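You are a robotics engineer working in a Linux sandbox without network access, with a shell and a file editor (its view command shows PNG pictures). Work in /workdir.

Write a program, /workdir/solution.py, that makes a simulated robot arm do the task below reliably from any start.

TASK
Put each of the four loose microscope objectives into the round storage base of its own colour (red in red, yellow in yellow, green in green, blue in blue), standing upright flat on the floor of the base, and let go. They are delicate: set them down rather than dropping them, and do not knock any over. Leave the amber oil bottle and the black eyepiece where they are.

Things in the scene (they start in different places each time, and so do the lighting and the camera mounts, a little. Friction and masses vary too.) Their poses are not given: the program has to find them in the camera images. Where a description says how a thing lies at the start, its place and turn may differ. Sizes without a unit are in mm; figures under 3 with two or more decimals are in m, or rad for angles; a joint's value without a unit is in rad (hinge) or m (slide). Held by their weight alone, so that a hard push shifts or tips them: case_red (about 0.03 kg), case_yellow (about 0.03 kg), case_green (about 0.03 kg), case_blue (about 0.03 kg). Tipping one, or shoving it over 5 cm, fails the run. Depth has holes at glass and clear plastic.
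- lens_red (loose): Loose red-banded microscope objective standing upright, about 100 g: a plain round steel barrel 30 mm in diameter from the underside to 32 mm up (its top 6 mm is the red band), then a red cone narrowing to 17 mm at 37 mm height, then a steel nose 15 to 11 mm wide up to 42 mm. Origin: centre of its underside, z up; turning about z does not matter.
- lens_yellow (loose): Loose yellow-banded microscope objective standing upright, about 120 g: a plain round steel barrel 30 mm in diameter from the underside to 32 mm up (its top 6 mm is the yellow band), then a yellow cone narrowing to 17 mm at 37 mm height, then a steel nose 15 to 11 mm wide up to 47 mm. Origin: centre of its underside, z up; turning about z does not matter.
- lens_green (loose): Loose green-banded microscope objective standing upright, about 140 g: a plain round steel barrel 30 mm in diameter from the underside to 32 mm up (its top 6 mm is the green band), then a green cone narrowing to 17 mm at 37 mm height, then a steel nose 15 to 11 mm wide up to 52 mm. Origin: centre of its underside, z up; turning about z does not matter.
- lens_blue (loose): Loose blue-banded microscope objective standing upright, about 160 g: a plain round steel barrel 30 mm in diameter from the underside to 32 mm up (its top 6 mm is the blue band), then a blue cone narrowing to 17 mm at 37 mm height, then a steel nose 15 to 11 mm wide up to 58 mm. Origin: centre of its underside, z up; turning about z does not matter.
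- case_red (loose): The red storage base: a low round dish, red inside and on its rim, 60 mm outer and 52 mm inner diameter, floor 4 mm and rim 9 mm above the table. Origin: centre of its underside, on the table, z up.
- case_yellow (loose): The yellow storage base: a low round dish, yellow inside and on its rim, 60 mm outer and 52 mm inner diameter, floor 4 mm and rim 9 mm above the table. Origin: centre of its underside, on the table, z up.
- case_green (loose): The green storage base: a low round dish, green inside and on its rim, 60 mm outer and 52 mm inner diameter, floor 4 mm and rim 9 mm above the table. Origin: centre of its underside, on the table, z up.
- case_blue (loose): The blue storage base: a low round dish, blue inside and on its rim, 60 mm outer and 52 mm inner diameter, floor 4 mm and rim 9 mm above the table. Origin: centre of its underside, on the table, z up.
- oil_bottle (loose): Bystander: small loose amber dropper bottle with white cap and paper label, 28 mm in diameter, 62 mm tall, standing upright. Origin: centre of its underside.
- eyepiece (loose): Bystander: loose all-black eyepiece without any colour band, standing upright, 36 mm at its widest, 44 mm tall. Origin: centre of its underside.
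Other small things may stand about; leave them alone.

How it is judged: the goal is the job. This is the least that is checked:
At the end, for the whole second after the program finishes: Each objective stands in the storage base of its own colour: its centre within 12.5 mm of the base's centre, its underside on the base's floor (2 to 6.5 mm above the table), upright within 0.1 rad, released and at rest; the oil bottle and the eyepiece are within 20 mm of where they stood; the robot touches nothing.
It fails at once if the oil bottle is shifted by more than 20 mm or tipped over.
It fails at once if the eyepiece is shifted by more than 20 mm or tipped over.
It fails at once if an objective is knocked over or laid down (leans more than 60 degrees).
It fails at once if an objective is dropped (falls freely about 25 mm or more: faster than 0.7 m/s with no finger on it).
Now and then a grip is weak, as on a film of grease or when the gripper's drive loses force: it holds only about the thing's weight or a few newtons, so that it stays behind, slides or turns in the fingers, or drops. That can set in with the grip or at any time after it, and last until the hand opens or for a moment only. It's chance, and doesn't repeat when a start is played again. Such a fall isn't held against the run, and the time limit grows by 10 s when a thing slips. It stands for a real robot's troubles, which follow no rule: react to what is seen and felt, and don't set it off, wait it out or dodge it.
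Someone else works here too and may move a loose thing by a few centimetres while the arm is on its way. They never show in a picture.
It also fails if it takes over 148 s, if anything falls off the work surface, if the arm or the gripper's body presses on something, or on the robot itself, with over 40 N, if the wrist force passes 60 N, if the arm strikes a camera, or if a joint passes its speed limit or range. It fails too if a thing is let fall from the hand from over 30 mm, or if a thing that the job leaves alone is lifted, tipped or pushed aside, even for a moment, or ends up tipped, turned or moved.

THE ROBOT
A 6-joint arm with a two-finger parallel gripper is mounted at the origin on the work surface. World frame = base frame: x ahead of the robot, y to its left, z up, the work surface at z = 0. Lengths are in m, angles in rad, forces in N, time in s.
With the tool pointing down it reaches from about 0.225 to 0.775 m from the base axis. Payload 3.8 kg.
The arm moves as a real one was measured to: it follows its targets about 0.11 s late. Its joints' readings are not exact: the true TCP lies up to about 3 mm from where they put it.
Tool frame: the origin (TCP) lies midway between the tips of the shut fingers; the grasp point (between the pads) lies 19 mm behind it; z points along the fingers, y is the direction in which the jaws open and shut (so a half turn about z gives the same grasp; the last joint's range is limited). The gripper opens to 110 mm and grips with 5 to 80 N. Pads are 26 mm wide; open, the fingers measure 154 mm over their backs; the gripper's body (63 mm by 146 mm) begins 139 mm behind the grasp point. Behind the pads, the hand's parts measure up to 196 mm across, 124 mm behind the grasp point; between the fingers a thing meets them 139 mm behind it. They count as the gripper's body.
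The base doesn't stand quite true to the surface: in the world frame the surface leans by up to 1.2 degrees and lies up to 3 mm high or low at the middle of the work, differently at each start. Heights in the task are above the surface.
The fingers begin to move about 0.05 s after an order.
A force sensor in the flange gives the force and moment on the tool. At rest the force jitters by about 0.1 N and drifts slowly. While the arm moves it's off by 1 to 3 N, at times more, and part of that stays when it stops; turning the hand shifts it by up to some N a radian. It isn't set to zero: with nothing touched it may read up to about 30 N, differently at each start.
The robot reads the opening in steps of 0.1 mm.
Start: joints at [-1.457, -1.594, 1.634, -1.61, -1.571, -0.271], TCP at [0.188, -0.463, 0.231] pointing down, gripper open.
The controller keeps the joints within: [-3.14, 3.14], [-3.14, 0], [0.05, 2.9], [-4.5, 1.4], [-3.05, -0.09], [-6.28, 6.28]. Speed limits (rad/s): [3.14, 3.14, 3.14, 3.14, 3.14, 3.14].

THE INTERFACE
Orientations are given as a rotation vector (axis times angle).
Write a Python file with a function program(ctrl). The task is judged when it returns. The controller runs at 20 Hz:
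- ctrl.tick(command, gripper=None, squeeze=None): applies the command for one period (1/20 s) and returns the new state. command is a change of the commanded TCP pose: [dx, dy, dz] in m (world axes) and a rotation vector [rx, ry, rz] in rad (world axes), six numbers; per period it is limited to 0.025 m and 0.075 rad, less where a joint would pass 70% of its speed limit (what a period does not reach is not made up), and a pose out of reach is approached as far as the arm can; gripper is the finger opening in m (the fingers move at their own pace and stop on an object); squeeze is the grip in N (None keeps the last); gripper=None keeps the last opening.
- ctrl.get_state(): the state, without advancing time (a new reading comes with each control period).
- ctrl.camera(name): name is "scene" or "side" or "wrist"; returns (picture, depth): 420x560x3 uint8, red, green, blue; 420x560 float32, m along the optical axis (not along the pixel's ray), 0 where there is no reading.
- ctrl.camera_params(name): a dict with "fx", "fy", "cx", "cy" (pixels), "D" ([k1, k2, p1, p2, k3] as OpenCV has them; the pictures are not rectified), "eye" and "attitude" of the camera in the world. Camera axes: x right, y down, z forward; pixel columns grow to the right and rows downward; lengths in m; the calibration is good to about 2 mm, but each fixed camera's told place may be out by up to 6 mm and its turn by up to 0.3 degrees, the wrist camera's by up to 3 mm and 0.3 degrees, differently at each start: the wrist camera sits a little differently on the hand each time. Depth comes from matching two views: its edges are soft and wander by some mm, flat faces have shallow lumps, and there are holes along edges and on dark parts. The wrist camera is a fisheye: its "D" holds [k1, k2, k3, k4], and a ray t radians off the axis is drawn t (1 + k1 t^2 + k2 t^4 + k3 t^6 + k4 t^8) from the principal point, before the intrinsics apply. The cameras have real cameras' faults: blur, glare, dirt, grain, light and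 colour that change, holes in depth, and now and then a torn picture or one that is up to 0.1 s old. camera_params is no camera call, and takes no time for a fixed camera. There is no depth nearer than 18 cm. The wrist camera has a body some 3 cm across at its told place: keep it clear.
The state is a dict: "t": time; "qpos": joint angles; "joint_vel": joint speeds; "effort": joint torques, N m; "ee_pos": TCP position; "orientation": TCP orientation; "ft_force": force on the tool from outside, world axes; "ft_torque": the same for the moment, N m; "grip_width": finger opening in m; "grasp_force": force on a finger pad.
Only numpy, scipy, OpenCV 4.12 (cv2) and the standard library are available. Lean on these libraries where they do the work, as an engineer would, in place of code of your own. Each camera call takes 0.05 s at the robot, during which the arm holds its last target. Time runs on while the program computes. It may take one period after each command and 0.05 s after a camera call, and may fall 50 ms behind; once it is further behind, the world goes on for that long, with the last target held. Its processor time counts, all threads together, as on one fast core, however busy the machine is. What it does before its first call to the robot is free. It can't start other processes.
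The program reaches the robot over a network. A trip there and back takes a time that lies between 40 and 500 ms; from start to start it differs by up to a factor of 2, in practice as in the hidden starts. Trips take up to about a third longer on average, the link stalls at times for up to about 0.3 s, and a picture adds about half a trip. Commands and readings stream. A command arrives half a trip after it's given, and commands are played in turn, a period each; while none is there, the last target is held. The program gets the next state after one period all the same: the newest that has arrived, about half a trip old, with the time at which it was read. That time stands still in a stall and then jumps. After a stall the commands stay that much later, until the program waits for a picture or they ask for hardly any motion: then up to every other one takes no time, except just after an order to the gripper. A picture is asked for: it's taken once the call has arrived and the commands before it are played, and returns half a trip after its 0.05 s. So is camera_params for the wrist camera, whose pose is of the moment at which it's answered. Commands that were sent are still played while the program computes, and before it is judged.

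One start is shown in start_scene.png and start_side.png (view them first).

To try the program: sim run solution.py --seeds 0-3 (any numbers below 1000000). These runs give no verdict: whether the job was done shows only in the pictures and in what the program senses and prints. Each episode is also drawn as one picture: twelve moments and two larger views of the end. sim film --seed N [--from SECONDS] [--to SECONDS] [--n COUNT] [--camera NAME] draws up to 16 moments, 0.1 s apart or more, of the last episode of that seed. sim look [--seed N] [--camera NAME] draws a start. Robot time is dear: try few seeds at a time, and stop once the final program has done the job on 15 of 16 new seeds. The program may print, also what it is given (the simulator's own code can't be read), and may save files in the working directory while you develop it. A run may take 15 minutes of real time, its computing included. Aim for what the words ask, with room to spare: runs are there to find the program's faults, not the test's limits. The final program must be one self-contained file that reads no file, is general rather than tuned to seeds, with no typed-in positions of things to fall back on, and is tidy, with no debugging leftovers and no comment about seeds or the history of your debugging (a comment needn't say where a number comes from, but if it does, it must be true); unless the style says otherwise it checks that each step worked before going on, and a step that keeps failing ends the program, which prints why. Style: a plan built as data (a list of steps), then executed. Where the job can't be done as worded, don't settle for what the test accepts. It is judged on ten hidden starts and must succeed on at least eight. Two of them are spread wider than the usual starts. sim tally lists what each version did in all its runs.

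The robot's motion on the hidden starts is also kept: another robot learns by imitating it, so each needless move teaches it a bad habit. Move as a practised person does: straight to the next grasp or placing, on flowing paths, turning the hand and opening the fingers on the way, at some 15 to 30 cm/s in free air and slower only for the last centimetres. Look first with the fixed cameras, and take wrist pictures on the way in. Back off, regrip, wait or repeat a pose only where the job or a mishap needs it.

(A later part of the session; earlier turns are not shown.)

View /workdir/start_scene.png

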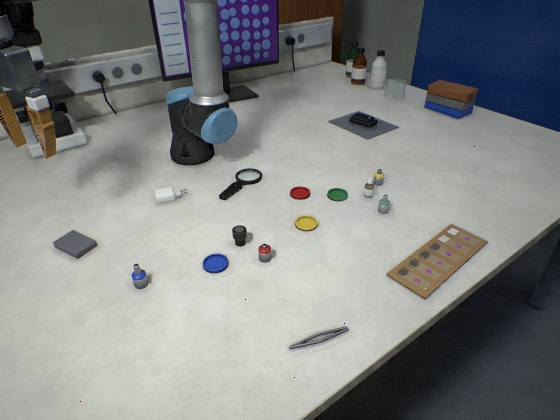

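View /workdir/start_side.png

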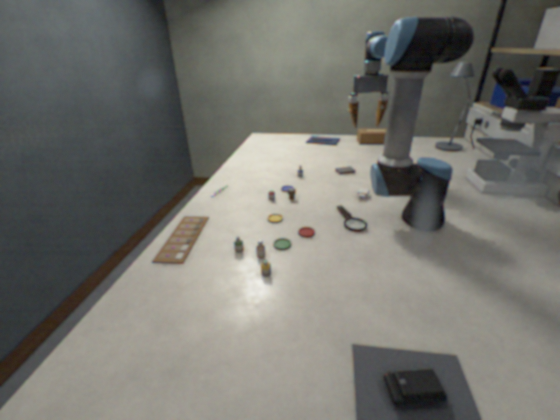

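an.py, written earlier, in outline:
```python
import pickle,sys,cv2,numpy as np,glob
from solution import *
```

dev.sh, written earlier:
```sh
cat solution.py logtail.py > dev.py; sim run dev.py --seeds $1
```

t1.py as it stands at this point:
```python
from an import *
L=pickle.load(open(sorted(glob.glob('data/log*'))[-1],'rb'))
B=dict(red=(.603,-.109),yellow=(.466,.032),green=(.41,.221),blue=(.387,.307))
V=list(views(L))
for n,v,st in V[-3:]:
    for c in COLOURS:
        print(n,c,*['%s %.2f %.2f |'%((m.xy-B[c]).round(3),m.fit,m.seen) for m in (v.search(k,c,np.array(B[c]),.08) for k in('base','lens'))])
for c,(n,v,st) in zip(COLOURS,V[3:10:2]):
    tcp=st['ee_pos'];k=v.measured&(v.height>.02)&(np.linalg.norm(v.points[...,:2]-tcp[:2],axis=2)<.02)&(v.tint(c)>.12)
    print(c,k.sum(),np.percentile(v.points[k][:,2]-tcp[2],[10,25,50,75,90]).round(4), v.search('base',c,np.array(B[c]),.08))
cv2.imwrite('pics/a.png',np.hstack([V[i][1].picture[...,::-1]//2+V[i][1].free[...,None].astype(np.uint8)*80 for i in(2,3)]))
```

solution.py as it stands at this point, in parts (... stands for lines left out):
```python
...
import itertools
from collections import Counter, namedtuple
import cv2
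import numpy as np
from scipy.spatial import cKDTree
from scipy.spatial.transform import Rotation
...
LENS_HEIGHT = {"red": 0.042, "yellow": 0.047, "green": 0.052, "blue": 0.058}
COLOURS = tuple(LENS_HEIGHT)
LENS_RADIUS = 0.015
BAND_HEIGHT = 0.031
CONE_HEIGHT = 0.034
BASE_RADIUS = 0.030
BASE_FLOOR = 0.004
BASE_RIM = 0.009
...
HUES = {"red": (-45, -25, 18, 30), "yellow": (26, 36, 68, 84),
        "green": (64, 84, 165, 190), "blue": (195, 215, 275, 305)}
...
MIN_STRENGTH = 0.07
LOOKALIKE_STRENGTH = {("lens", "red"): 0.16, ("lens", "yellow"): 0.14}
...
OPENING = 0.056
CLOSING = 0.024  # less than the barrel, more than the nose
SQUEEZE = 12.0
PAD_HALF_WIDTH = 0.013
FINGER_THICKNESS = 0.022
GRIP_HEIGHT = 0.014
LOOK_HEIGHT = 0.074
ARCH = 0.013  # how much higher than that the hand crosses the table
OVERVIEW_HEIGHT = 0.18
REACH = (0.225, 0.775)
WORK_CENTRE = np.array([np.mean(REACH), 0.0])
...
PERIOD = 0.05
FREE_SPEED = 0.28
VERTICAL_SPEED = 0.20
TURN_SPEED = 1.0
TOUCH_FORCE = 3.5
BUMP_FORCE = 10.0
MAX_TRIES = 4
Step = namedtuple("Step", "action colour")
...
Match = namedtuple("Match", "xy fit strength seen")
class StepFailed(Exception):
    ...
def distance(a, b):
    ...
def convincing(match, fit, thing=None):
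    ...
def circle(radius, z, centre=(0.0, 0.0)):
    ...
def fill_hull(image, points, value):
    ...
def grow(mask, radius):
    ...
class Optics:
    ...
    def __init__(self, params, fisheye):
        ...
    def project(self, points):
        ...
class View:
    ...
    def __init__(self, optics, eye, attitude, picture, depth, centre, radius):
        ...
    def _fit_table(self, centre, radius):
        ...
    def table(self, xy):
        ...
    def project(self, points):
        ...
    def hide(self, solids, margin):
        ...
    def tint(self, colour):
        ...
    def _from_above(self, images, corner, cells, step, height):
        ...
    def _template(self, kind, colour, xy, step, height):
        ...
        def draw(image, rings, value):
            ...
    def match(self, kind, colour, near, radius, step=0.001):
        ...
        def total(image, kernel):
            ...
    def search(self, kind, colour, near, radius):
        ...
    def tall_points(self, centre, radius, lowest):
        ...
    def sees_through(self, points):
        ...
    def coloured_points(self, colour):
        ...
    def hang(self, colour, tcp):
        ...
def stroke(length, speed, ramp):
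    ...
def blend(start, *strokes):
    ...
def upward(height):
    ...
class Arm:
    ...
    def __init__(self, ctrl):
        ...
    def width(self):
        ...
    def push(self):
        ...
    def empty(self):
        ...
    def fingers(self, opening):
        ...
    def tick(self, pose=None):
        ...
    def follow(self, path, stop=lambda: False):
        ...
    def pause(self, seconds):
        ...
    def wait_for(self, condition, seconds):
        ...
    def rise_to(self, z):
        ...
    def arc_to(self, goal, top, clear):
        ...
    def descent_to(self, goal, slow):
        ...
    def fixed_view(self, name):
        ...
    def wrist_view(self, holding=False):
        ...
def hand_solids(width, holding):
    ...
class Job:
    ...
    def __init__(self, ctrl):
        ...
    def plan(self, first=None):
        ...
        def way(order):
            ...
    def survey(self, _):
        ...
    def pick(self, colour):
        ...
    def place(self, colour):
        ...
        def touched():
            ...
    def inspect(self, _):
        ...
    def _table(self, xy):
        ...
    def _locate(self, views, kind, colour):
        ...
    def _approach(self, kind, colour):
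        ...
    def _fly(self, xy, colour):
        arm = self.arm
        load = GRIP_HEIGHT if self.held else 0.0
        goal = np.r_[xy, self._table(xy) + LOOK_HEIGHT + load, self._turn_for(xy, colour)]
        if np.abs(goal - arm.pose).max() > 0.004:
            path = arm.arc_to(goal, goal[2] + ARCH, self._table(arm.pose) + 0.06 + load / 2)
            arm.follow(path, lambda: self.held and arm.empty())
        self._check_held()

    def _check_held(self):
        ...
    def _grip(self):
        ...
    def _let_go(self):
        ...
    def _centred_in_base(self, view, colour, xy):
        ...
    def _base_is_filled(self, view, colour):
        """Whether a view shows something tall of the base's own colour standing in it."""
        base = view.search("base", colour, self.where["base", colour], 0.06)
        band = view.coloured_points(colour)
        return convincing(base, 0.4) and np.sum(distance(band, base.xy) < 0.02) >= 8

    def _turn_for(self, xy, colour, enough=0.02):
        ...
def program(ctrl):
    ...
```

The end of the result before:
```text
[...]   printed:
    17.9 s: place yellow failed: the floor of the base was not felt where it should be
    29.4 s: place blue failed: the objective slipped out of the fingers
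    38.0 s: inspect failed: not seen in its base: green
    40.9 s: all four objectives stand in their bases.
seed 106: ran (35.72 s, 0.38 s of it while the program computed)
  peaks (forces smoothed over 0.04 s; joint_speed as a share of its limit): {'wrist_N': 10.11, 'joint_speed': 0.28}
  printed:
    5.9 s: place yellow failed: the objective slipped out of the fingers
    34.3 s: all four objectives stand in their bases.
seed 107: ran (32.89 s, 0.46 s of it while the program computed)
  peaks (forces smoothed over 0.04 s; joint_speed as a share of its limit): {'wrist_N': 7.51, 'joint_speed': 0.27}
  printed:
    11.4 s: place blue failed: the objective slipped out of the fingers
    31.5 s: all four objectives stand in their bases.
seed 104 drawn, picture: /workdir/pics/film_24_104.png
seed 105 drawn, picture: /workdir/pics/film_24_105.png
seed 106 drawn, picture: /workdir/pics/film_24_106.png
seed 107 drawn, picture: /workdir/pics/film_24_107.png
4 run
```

```bash
cd /workdir; cat > ends.py <<'E'
import cv2,sys,glob,numpy as np
T=[]
for s in sys.argv[1:]:
    im=cv2.imread(sorted(glob.glob(f'pics/film_*_{s}.png'),key=lambda f:int(f.split('_')[1]))[-1])
    a=cv2.resize(im[450+60:450+180,900+40:900+240],None,fx=2.5,fy=2.5,interpolation=cv2.INTER_CUBIC)
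    b=cv2.resize(im[675+150:675+350,820:1020],None,fx=1.5,fy=1.5,interpolation=cv2.INTER_CUBIC)
    c=im[675:675+300,150:450]
    t=np.hstack([a,b,c]);cv2.putText(t,s,(5,20),0,.7,(0,255,255),2);T.append(t)
cv2.imwrite('pics/a.png',np.vstack([np.hstack(T[i:i+2]) for i in range(0,len(T),2)]))
E
python3 ends.py 100 101 102 103 104 105 106 107
```

View /workdir/pics/a.png

View /workdir/pics/film_24_105.png

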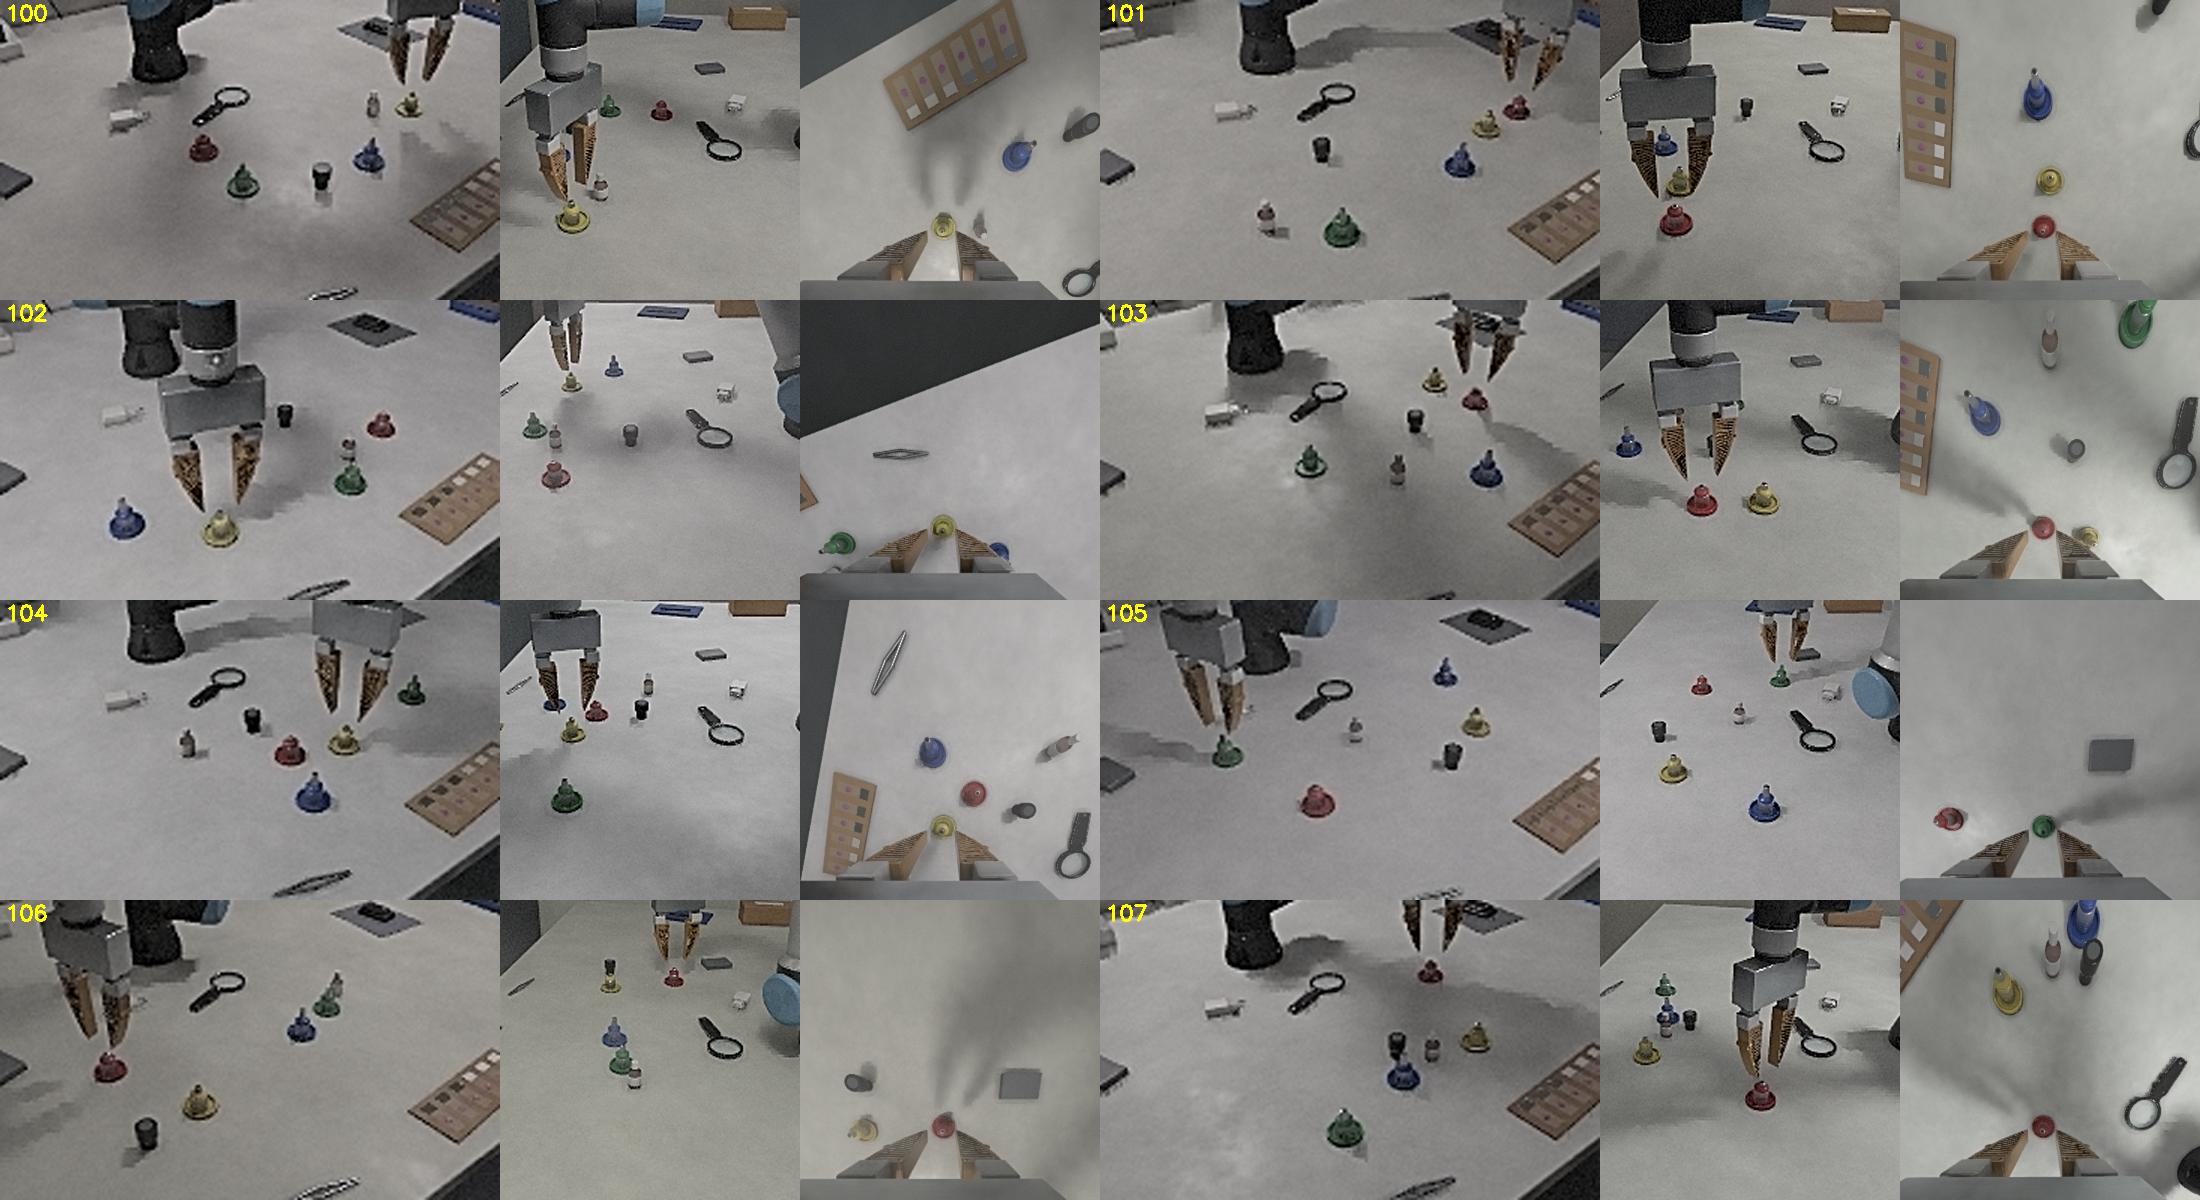

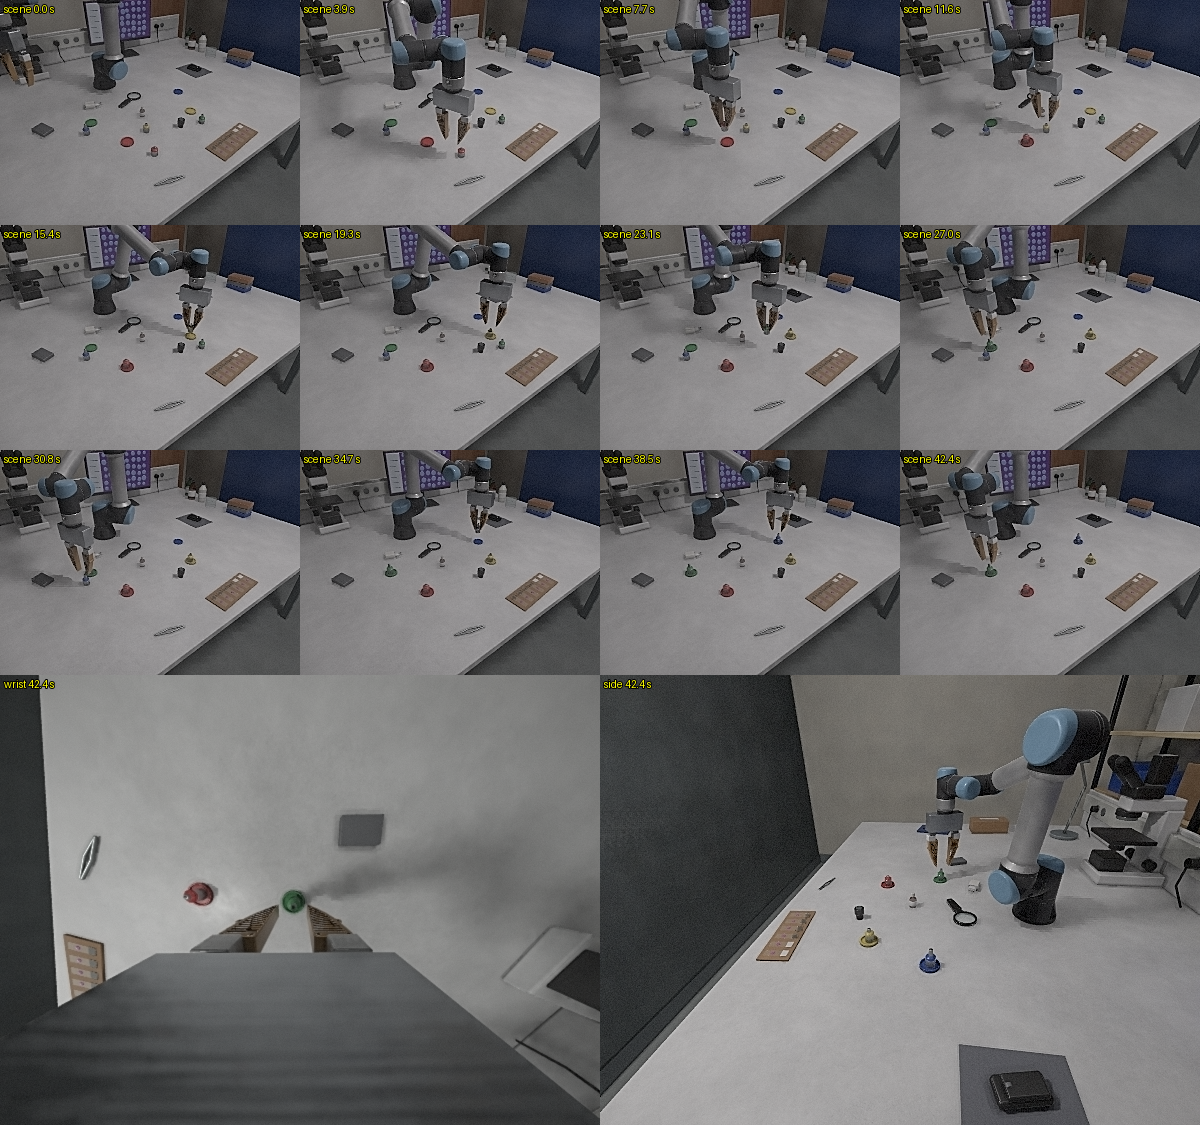

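```bash
cd /workdir; sh dev.sh 105; sh dev.sh 103; python3 - <<'E'
from an import *
np.set_printoptions(precision=3, legacy="1.25",suppress=True)
Match.__repr__=lambda m:"%s f%.2f s%.2f v%.2f"%m
f=sorted(glob.glob('data/log*'))[-2];V=list(views(pickle.load(open(f,'rb'))))
B={c:V[0][1].search('base',c,WORK_CENTRE,.55).xy for c in COLOURS}
for n,v,st in V[-4:]:
    for c in COLOURS:
        b=v.search('base',c,B[c],.06);print(n,c,b,np.sum(distance(v.coloured_points(c),b.xy)<.02),len(v.tall_points(b.xy,.022,.02)))
E
```

```text
seed 105: ran (40.28 s, 0.93 s of it while the program computed)
  peaks (forces smoothed over 0.04 s; joint_speed as a share of its limit): {'wrist_N': 7.64, 'joint_speed': 0.26}; upsets: ['lens_red was moved 29 mm at 3.0 s']
  printed:
       cam scene
       cam side
      lens red 4.9083 [ 0.73  -0.102] f0.95 s0.49 v1.00 [0.028 0.021] 
      base red 7.875 [ 0.575 -0.176] f0.99 s0.59 v0.44 [0.    0.004] 0.01386592561697561
      lens yellow 10.9833 [ 0.563 -0.06 ] f0.94 s0.43 v1.00 [0.006 0.002] 
      base yellow 14.6833 [0.565 0.233] f0.99 s0.47 v0.40 [0.001 0.006] 0.012997530229755264
      lens green 17.8417 [0.671 0.207] f0.89 s0.24 v1.00 [0.006 0.002] 
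    19.6 s: place green failed: the objective slipped out of the fingers
      lens green 20.5833 [0.669 0.206] f0.89 s0.23 v1.00 [-0.002 -0.001] 
      base green 25.075 [ 0.346 -0.249] f0.98 s0.36 v0.41 [-0.002  0.005] 0.012951455933580117
      lens blue 28.1333 [ 0.413 -0.299] f0.90 s0.39 v1.00 [0.006 0.002] 
      base blue 32.675 [0.363 0.328] f0.98 s0.45 v0.36 [-0.001  0.007] 0.013215850713261687
       cam scene
       cam side
    35.9 s: inspect failed: not seen in its base: green
      lens green 38.7917 [ 0.345 -0.249] f0.73 s0.30 v1.00 [-0.001  0.   ] 
    38.8 s: all four objectives stand in their bases.
    /workdir/data/log_1799227765_4161.pkl
seed 105 drawn, picture: /workdir/pics/film_25_105.png
1 run
seed 103: ran (37.98 s, 0.43 s of it while the program computed)
  peaks (forces smoothed over 0.04 s; joint_speed as a share of its limit): {'wrist_N': 10.32, 'joint_speed': 0.24}; upsets: ['lens_red was moved 18 mm at 2.4 s']
  printed:
       cam scene
       cam side
      lens green 3.55 [ 0.572 -0.366] f0.94 s0.28 v1.00 [0.001 0.008] 
      base green 7.0 [ 0.478 -0.113] f0.99 s0.34 v0.24 [-0.004  0.013] 0.013682619472282803
      lens yellow 10.1833 [ 0.501 -0.193] f0.94 s0.45 v1.00 [0.    0.008] 
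      base yellow 14.3167 [0.371 0.302] f0.97 s0.45 v0.20 [-0.005  0.014] 0.013374772098152327
      lens blue 19.4417 [ 0.38  -0.231] f0.92 s0.36 v1.00 [0.   0.01] 
      base blue 23.6583 [0.697 0.146] f0.99 s0.49 v0.21 [-0.003  0.014] 0.013555485475695739
      lens red 28.5333 [ 0.533 -0.317] f0.94 s0.50 v1.00 [ 0.001 -0.011] 
      base red 33.2083 [0.49  0.322] f0.96 s0.50 v0.21 [-0.004  0.014] 0.012909467240102765
       cam scene
    36.5 s: all four objectives stand in their bases.
    /workdir/data/log_1799227831_5572.pkl
seed 103 drawn, picture: /workdir/pics/film_26_103.png
1 run
wrist red [ 0.505 -0.25 ] f0.00 s0.00 v0.00 0 0
wrist yellow [0.562 0.232] f0.95 s0.29 v0.68 315 353
wrist green [ 0.371 -0.222] f0.00 s0.00 v0.00 0 0
wrist blue [0.363 0.327] f0.96 s0.38 v0.69 434 448
scene red [ 0.577 -0.18 ] f0.73 s0.40 v0.89 84 80
scene yellow [0.567 0.225] f0.70 s0.26 v0.94 62 52
scene green [ 0.351 -0.253] f0.67 s0.06 v0.93 46 67
scene blue [0.368 0.319] f0.74 s0.27 v0.99 131 29
side red [ 0.571 -0.169] f0.85 s0.25 v1.00 22 12
side yellow [0.563 0.235] f0.93 s0.27 v0.90 59 39
side green [ 0.395 -0.231] f0.00 s0.00 v0.01 0 0
side blue [0.365 0.331] f0.60 s0.10 v0.87 82 61
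wrist red [ 0.572 -0.18 ] f0.92 s0.25 v0.72 245 283
wrist yellow [0.494 0.157] f0.00 s0.00 v0.00 0 0
wrist green [ 0.347 -0.25 ] f0.95 s0.29 v0.70 431 451
wrist blue [0.294 0.251] f0.00 s0.00 v0.00 0 0
```

```bash
cd /workdir; python3 - <<'E'
s=open('solution.py').read()
def rep(a,b):
    global s
    assert s.count(a)==1,a
    s=s.replace(a,b)
rep('''        band = view.coloured_points(colour)
        return convincing(base, 0.4) and np.sum(distance(band, base.xy) < 0.02) >= 8
''','''        centre = base.xy if convincing(base, 0.4) else self.where["base", colour]
        return np.sum(distance(view.coloured_points(colour), centre) < 0.02) >= 8
''')
rep('''        goal = np.r_[xy, self._table(xy) + LOOK_HEIGHT + load, self._turn_for(xy, colour)]
''','''        turn = self._turn_for(xy, colour)
        if self.held:  # stop a little to one side, so that the camera sees the base past the objective
            xy = xy + 0.008 * np.array([-np.sin(turn), np.cos(turn)])
        goal = np.r_[xy, self._table(xy) + LOOK_HEIGHT + load, turn]
''')
open('solution.py','w').write(s)
E
python3 - <<'E'
from an import *
# offline check of the sign of the side step and of the final check on the seed-105 log
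f=sorted(glob.glob('data/log*'))[-2];L=pickle.load(open(f,'rb'));V=list(views(L))
R=Rotation.from_rotvec(L['s0']['orientation']);j=R.apply([0,1,0]);t=np.arctan2(j[1],j[0])
print(np.dot([-np.sin(t),np.cos(t)],(L['params']['wrist']['eye']-L['s0']['ee_pos'])[:2]))
J=Job.__new__(Job);J.where={('base','green'):np.array([.346,-.249])}
print([J._base_is_filled(V[i][1],'green') for i in(0,1,-3)])
E
sim run solution.py --seeds 200-203; sim run solution.py --seeds 204-207
```

```text
-0.06838877388168543
[np.False_, np.False_, np.True_]
seed 200: ran (30.68 s, 0.47 s of it while the program computed)
  peaks (forces smoothed over 0.04 s; joint_speed as a share of its limit): {'wrist_N': 8.11, 'joint_speed': 0.24}
  printed:
    29.2 s: all four objectives stand in their bases.
seed 201: ran (33.58 s, 0.38 s of it while the program computed)
  peaks (forces smoothed over 0.04 s; joint_speed as a share of its limit): {'wrist_N': 10.93, 'joint_speed': 0.22}
  printed:
    4.9 s: place yellow failed: the objective slipped out of the fingers
    32.2 s: all four objectives stand in their bases.
seed 202: ran (34.37 s, 0.5 s of it while the program computed)
  peaks (forces smoothed over 0.04 s; joint_speed as a share of its limit): {'wrist_N': 9.65, 'joint_speed': 0.26}
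  printed:
    30.7 s: place green failed: the floor of the base was not felt where it should be
    33.0 s: all four objectives stand in their bases.
seed 203: ran (35.32 s, 0.37 s of it while the program computed)
  peaks (forces smoothed over 0.04 s; joint_speed as a share of its limit): {'wrist_N': 14.75, 'joint_speed': 0.28}; upsets: ['lens_red was moved 23 mm at 10.3 s']
  printed:
    33.9 s: all four objectives stand in their bases.
seed 200 drawn, picture: /workdir/pics/film_30_200.png
seed 201 drawn, picture: /workdir/pics/film_30_201.png
seed 202 drawn, picture: /workdir/pics/film_30_202.png
seed 203 drawn, picture: /workdir/pics/film_30_203.png
4 run
seed 204: ran (36.25 s, 0.37 s of it while the program computed)
  peaks (forces smoothed over 0.04 s; joint_speed as a share of its limit): {'wrist_N': 8.14, 'joint_speed': 0.27}
  printed:
    27.1 s: place yellow failed: the objective slipped out of the fingers
    34.9 s: all four objectives stand in their bases.
seed 205: ran (33.84 s, 0.42 s of it while the program computed)
  peaks (forces smoothed over 0.04 s; joint_speed as a share of its limit): {'wrist_N': 8.33, 'joint_speed': 0.37}; upsets: ['lens_red was moved 21 mm at 14.1 s']
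  printed:
    32.4 s: all four objectives stand in their bases.
seed 206: ran (34.89 s, 0.34 s of it while the program computed)
  peaks (forces smoothed over 0.04 s; joint_speed as a share of its limit): {'wrist_N': 10.58, 'joint_speed': 0.28}; upsets: ['lens_red was moved 22 mm at 10.3 s']
  printed:
    33.5 s: all four objectives stand in their bases.
seed 207: ran (32.05 s, 0.47 s of it while the program computed)
  peaks (forces smoothed over 0.04 s; joint_speed as a share of its limit): {'wrist_N': 7.75, 'joint_speed': 0.38}; upsets: ['lens_red was moved 16 mm at 6.3 s']
  printed:
    30.6 s: all four objectives stand in their bases.
seed 204 drawn, picture: /workdir/pics/film_34_204.png
seed 205 drawn, picture: /workdir/pics/film_34_205.png
seed 206 drawn, picture: /workdir/pics/film_34_206.png
seed 207 drawn, picture: /workdir/pics/film_34_207.png
4 run
```

```bash
cd /workdir; sim run solution.py --seeds 208-211 | grep -v drawn; sim run solution.py --seeds 212-215 | grep -v drawn; python3 ends.py $(seq 200 207); cp pics/a.png pics/b.png; python3 ends.py $(seq 208 215); sim tally | tail -4
```

View /workdir/pics/b.png

View /workdir/pics/a.png

```text
seed 208: ran (44.65 s, 0.56 s of it while the program computed)
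  peaks (forces smoothed over 0.04 s; joint_speed as a share of its limit): {'wrist_N': 10.11, 'joint_speed': 0.25}
  printed:
    15.2 s: place yellow failed: the objective slipped out of the fingers
    18.4 s: place yellow failed: the objective slipped out of the fingers
    43.2 s: all four objectives stand in their bases.
seed 209: ran (35.4 s, 0.48 s of it while the program computed)
  peaks (forces smoothed over 0.04 s; joint_speed as a share of its limit): {'wrist_N': 10.9, 'joint_speed': 0.22}
  printed:
    26.4 s: place yellow failed: the objective slipped out of the fingers
    33.9 s: all four objectives stand in their bases.
seed 210: ran (34.67 s, 0.61 s of it while the program computed)
  peaks (forces smoothed over 0.04 s; joint_speed as a share of its limit): {'wrist_N': 8.77, 'joint_speed': 0.35}; upsets: ['lens_red was moved 23 mm at 6.3 s']
  printed:
    25.1 s: place red failed: the floor of the base was not felt where it should be
    33.2 s: all four objectives stand in their bases.
seed 211: ran (37.58 s, 0.59 s of it while the program computed)
  peaks (forces smoothed over 0.04 s; joint_speed as a share of its limit): {'wrist_N': 9.88, 'joint_speed': 0.28}; upsets: ['lens_red was moved 22 mm at 10.1 s']
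  printed:
    27.4 s: place red failed: the objective slipped out of the fingers
    36.1 s: all four objectives stand in their bases.
4 run
seed 212: ran (41.58 s, 0.37 s of it while the program computed)
  peaks (forces smoothed over 0.04 s; joint_speed as a share of its limit): {'wrist_N': 10.03, 'joint_speed': 0.26}
  printed:
    6.5 s: place blue failed: the objective slipped out of the fingers
    31.5 s: place green failed: the objective slipped out of the fingers
    40.2 s: all four objectives stand in their bases.
seed 213: ran (30.98 s, 0.4 s of it while the program computed)
  peaks (forces smoothed over 0.04 s; joint_speed as a share of its limit): {'wrist_N': 10.74, 'joint_speed': 0.25}
  printed:
    29.6 s: all four objectives stand in their bases.
seed 214: ran (31.34 s, 0.39 s of it while the program computed)
  peaks (forces smoothed over 0.04 s; joint_speed as a share of its limit): {'wrist_N': 6.42, 'joint_speed': 0.28}; upsets: ['lens_red was moved 24 mm at 1.6 s']
  printed:
    30.0 s: all four objectives stand in their bases.
seed 215: ran (32.27 s, 0.33 s of it while the program computed)
  peaks (forces smoothed over 0.04 s; joint_speed as a share of its limit): {'wrist_N': 9.15, 'joint_speed': 0.27}; upsets: ['lens_red was moved 25 mm at 2.5 s']
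  printed:
    30.9 s: all four objectives stand in their bases.
4 run
version 9, dev.py: 1 runs, on seeds 40; peak wrist force 10 N, highest fall 0 mm, largest shift of a thing to be left alone 0 mm
version 10, solution.py: 8 runs, on seeds 100-107; peak wrist force 10 N, highest fall 0 mm, largest shift of a thing to be left alone 0 mm
version 11, dev.py: 2 runs, on seeds 103,105; peak wrist force 10 N, highest fall 0 mm, largest shift of a thing to be left alone 0 mm
version 12, solution.py as it stands: 16 runs, on seeds 200-215; peak wrist force 15 N, highest fall 5 mm, largest shift of a thing to be left alone 6 mm
```

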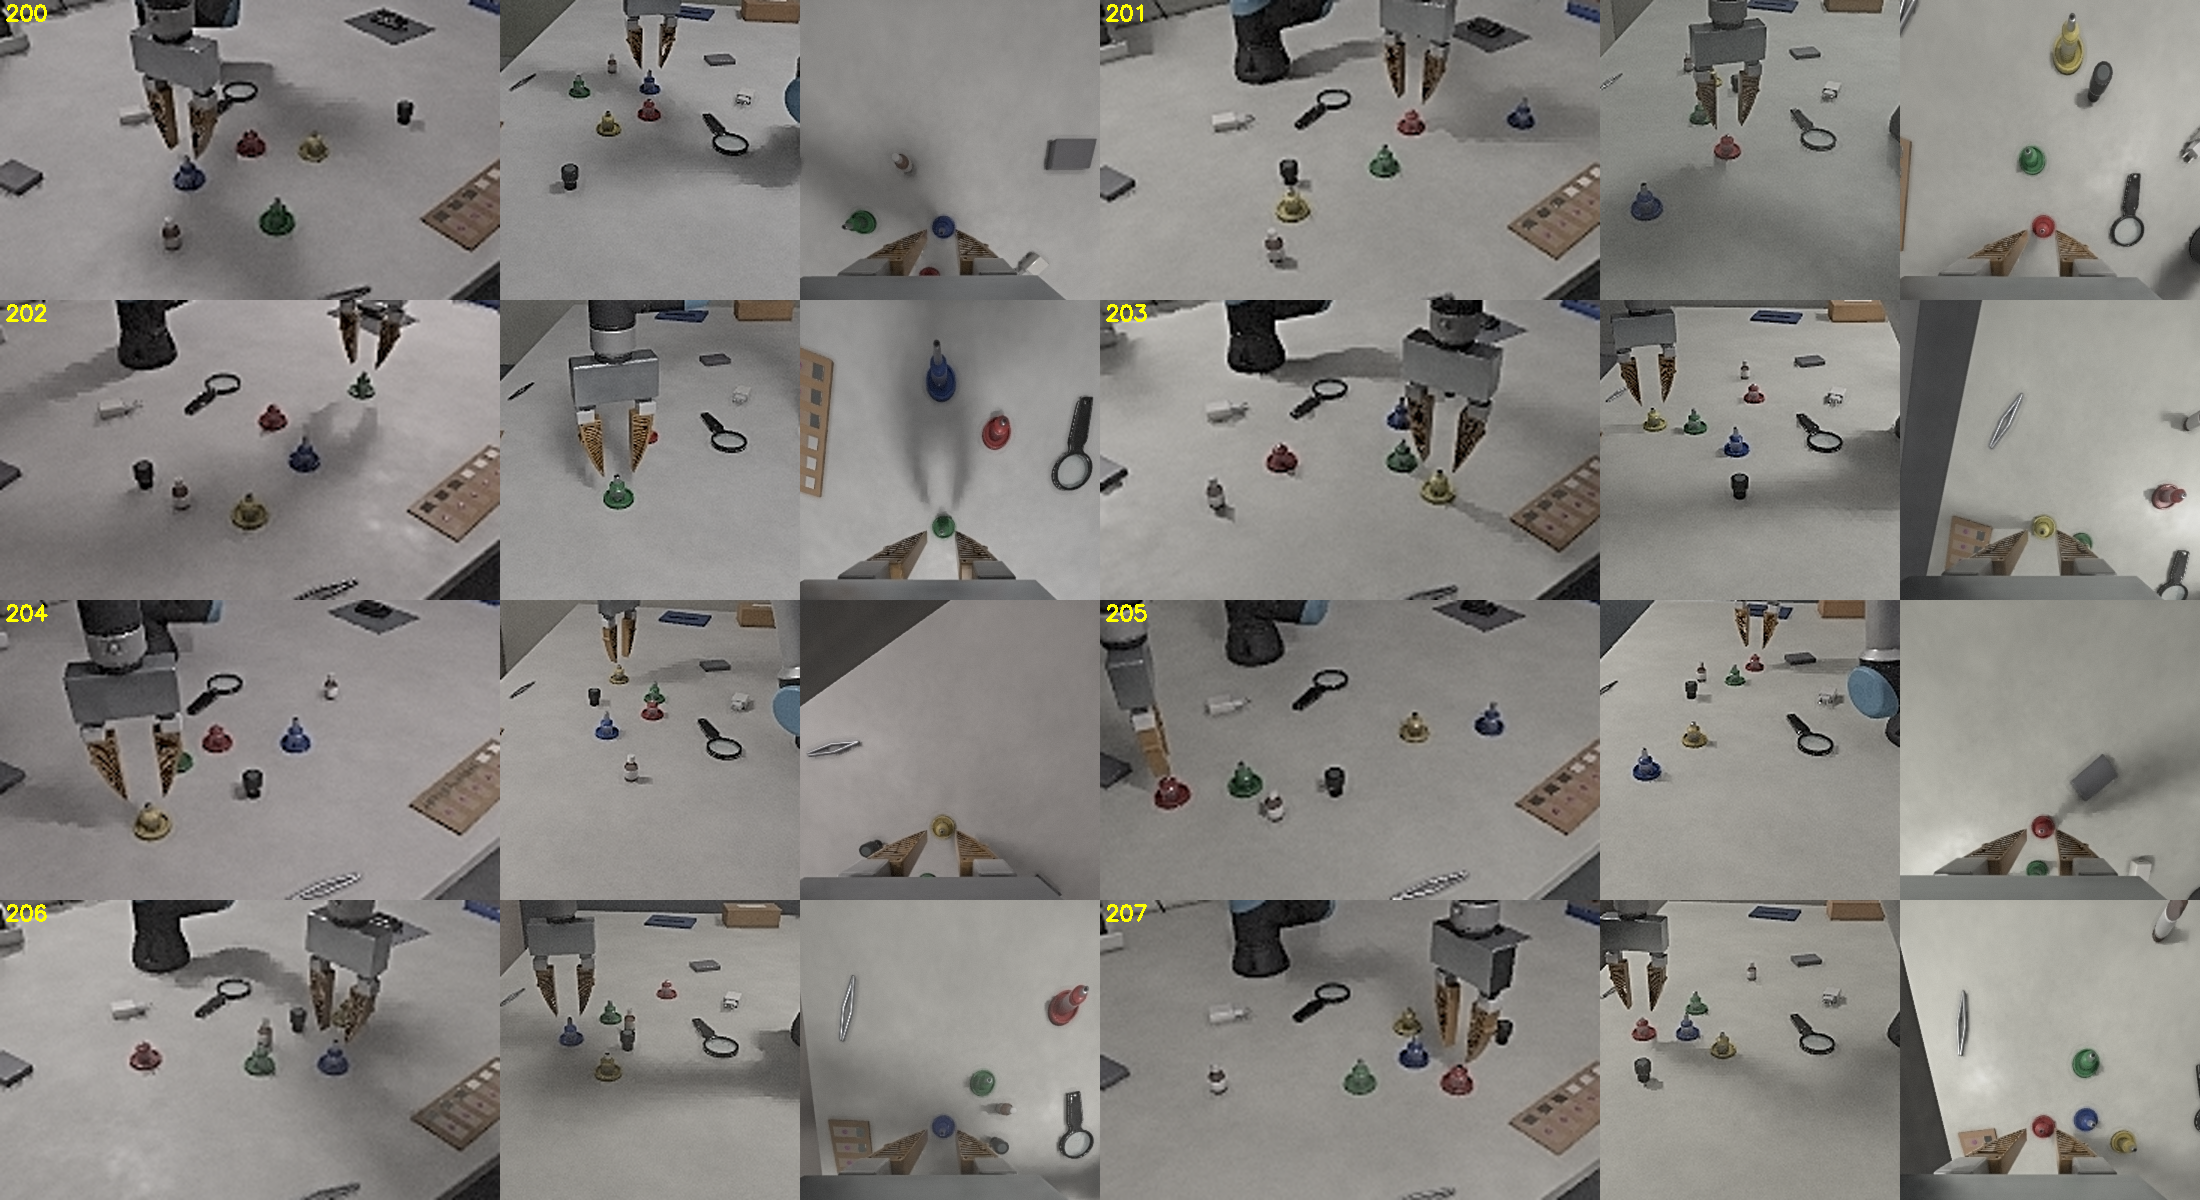

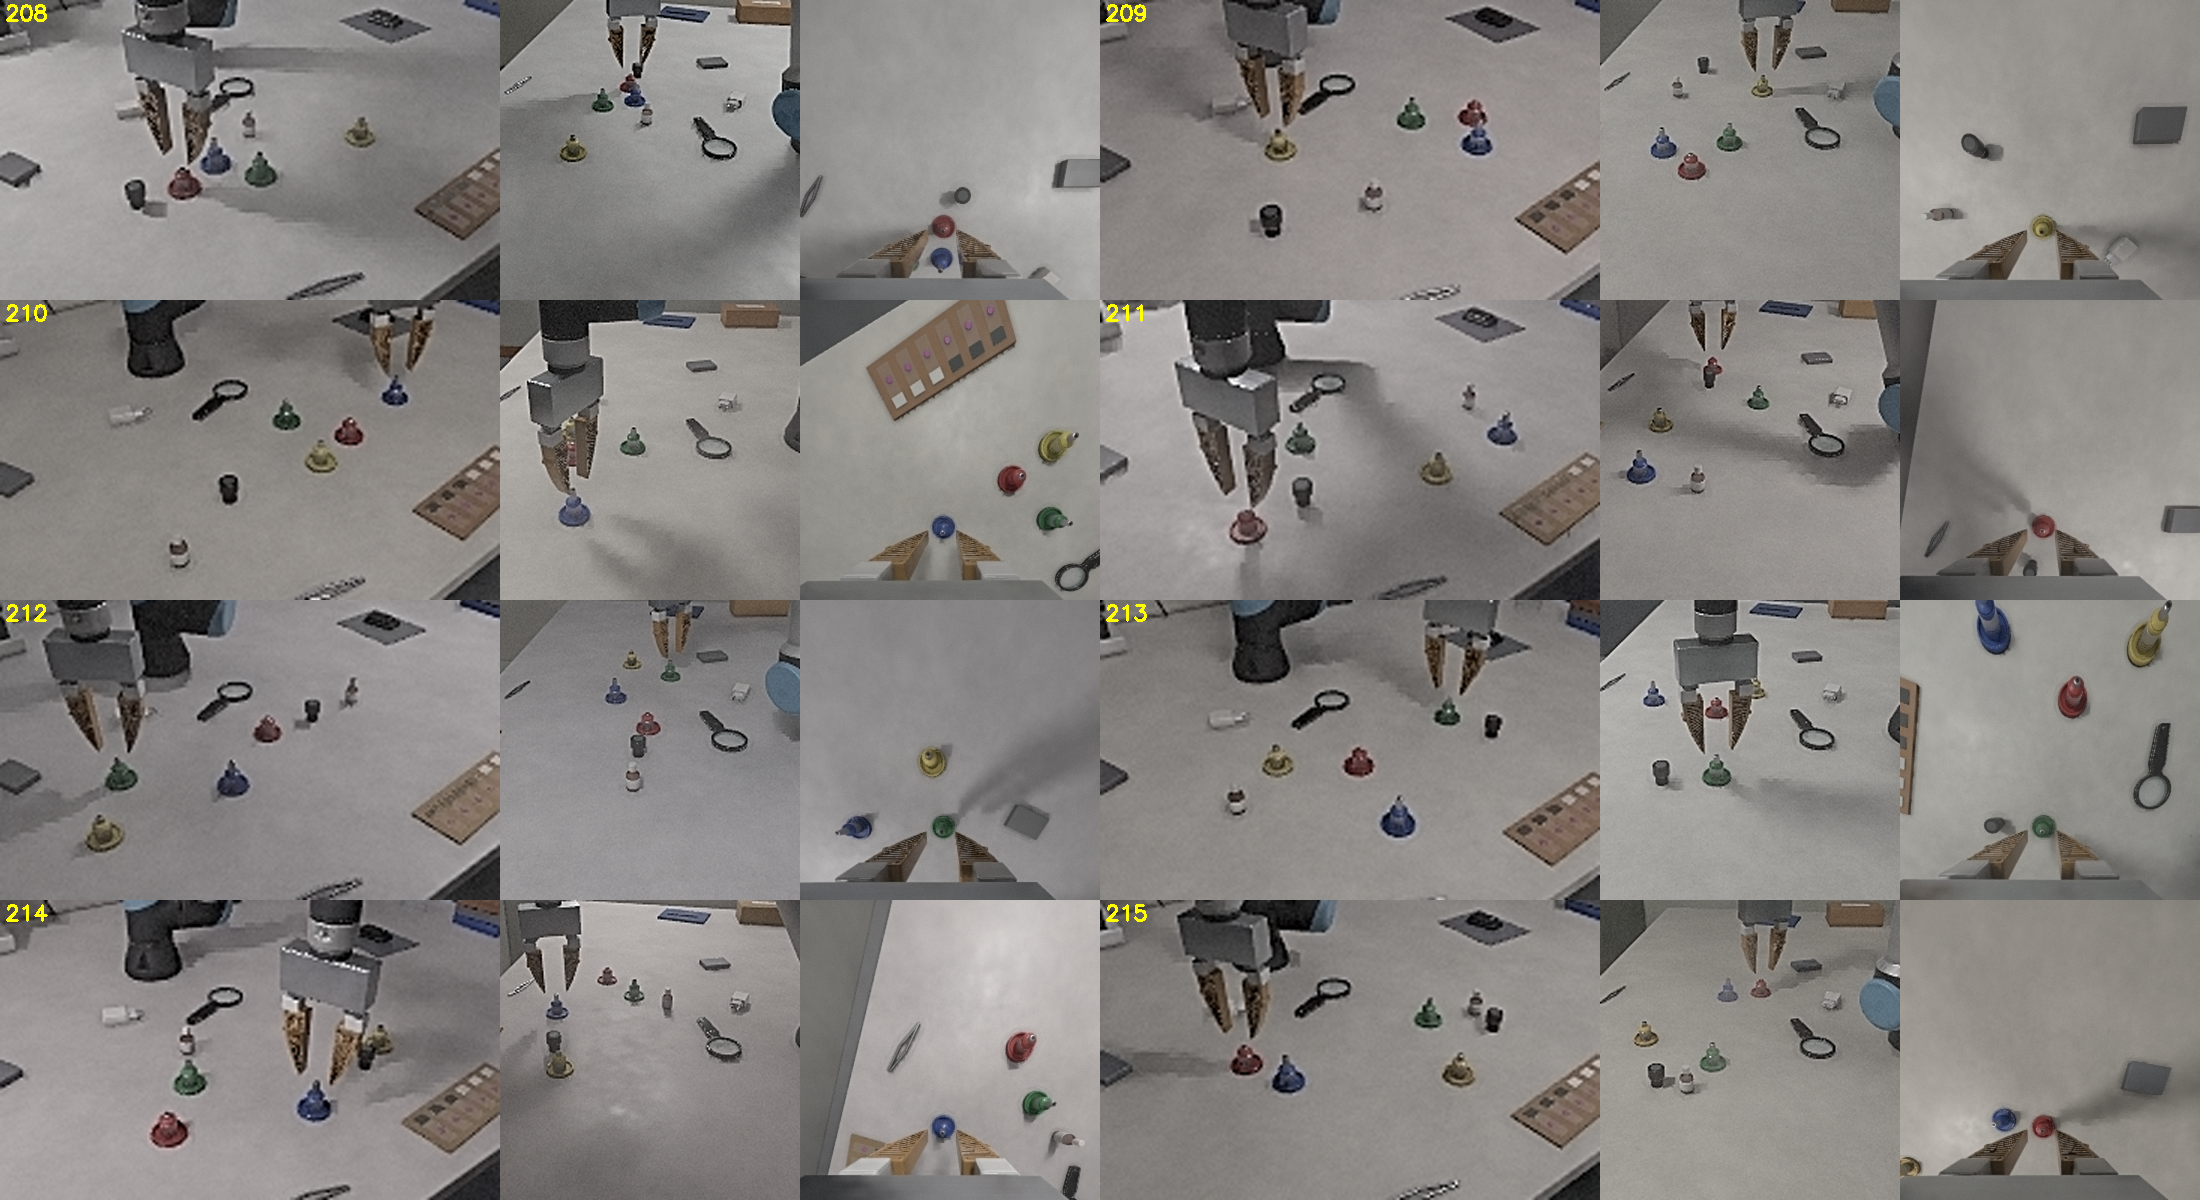

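```bash
cd /workdir; sim film --seed 203 --n 2 --camera scene; sim film --seed 203 --n 1 --from 0 --to 0 --camera scene; ls -t pics | head -3; python3 -c "
import cv2,glob,os
for f in sorted(glob.glob('pics/*'),key=os.path.getmtime)[-2:]:print(f,cv2.imread(f).shape)"
```

```text
picture: /workdir/pics/part_0_203.png
picture: /workdir/pics/part_1_203.png
part_1_203.png
part_0_203.png
a.png
pics/part_0_203.png (450, 1200, 3)
pics/part_1_203.png (450, 1200, 3)
```

View /workdir/pics/part_0_203.png

```bash
cd /workdir; sim tally
```

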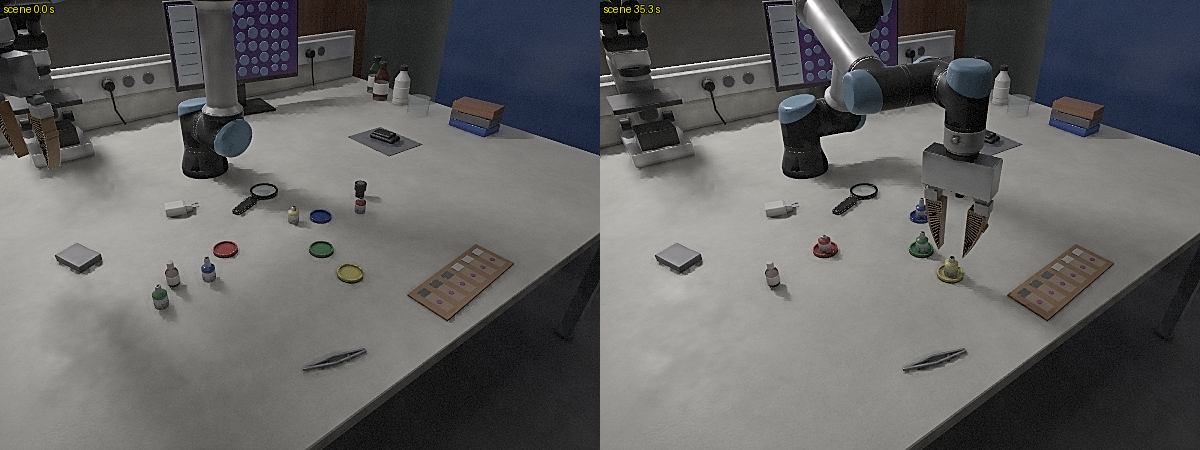

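```text
version 1, rec.py: 2 runs, on seeds 0-1; peak wrist force 0 N, highest fall 0 mm, largest shift of a thing to be left alone 0 mm
version 2, dev.py: 1 runs, on seeds 0; peak wrist force 18 N, highest fall 0 mm, largest shift of a thing to be left alone 0 mm
version 3, dev.py: 2 runs, on seeds 21-22; peak wrist force 12 N, highest fall 0 mm, largest shift of a thing to be left alone 0 mm
version 4, dev.py: 4 runs, on seeds 2-5; peak wrist force 12 N, highest fall 0 mm, largest shift of a thing to be left alone 0 mm
version 5, dev.py: 1 runs, on seeds 24; peak wrist force 10 N, highest fall 0 mm, largest shift of a thing to be left alone 0 mm
version 6, dev.py: 3 runs, on seeds 40,51,83; peak wrist force 35 N, highest fall 0 mm, largest shift of a thing to be left alone 0 mm
version 7, dev.py: 1 runs, on seeds 25; peak wrist force 28 N, highest fall 0 mm, largest shift of a thing to be left alone 0 mm
version 8, dev.py: 1 runs, on seeds 25; peak wrist force 23 N, highest fall 4 mm, largest shift of a thing to be left alone 0 mm
version 9, dev.py: 1 runs, on seeds 40; peak wrist force 10 N, highest fall 0 mm, largest shift of a thing to be left alone 0 mm
version 10, solution.py: 8 runs, on seeds 100-107; peak wrist force 10 N, highest fall 0 mm, largest shift of a thing to be left alone 0 mm
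version 11, dev.py: 2 runs, on seeds 103,105; peak wrist force 10 N, highest fall 0 mm, largest shift of a thing to be left alone 0 mm
version 12, solution.py as it stands: 16 runs, on seeds 200-215; peak wrist force 15 N, highest fall 5 mm, largest shift of a thing to be left alone 6 mm
```

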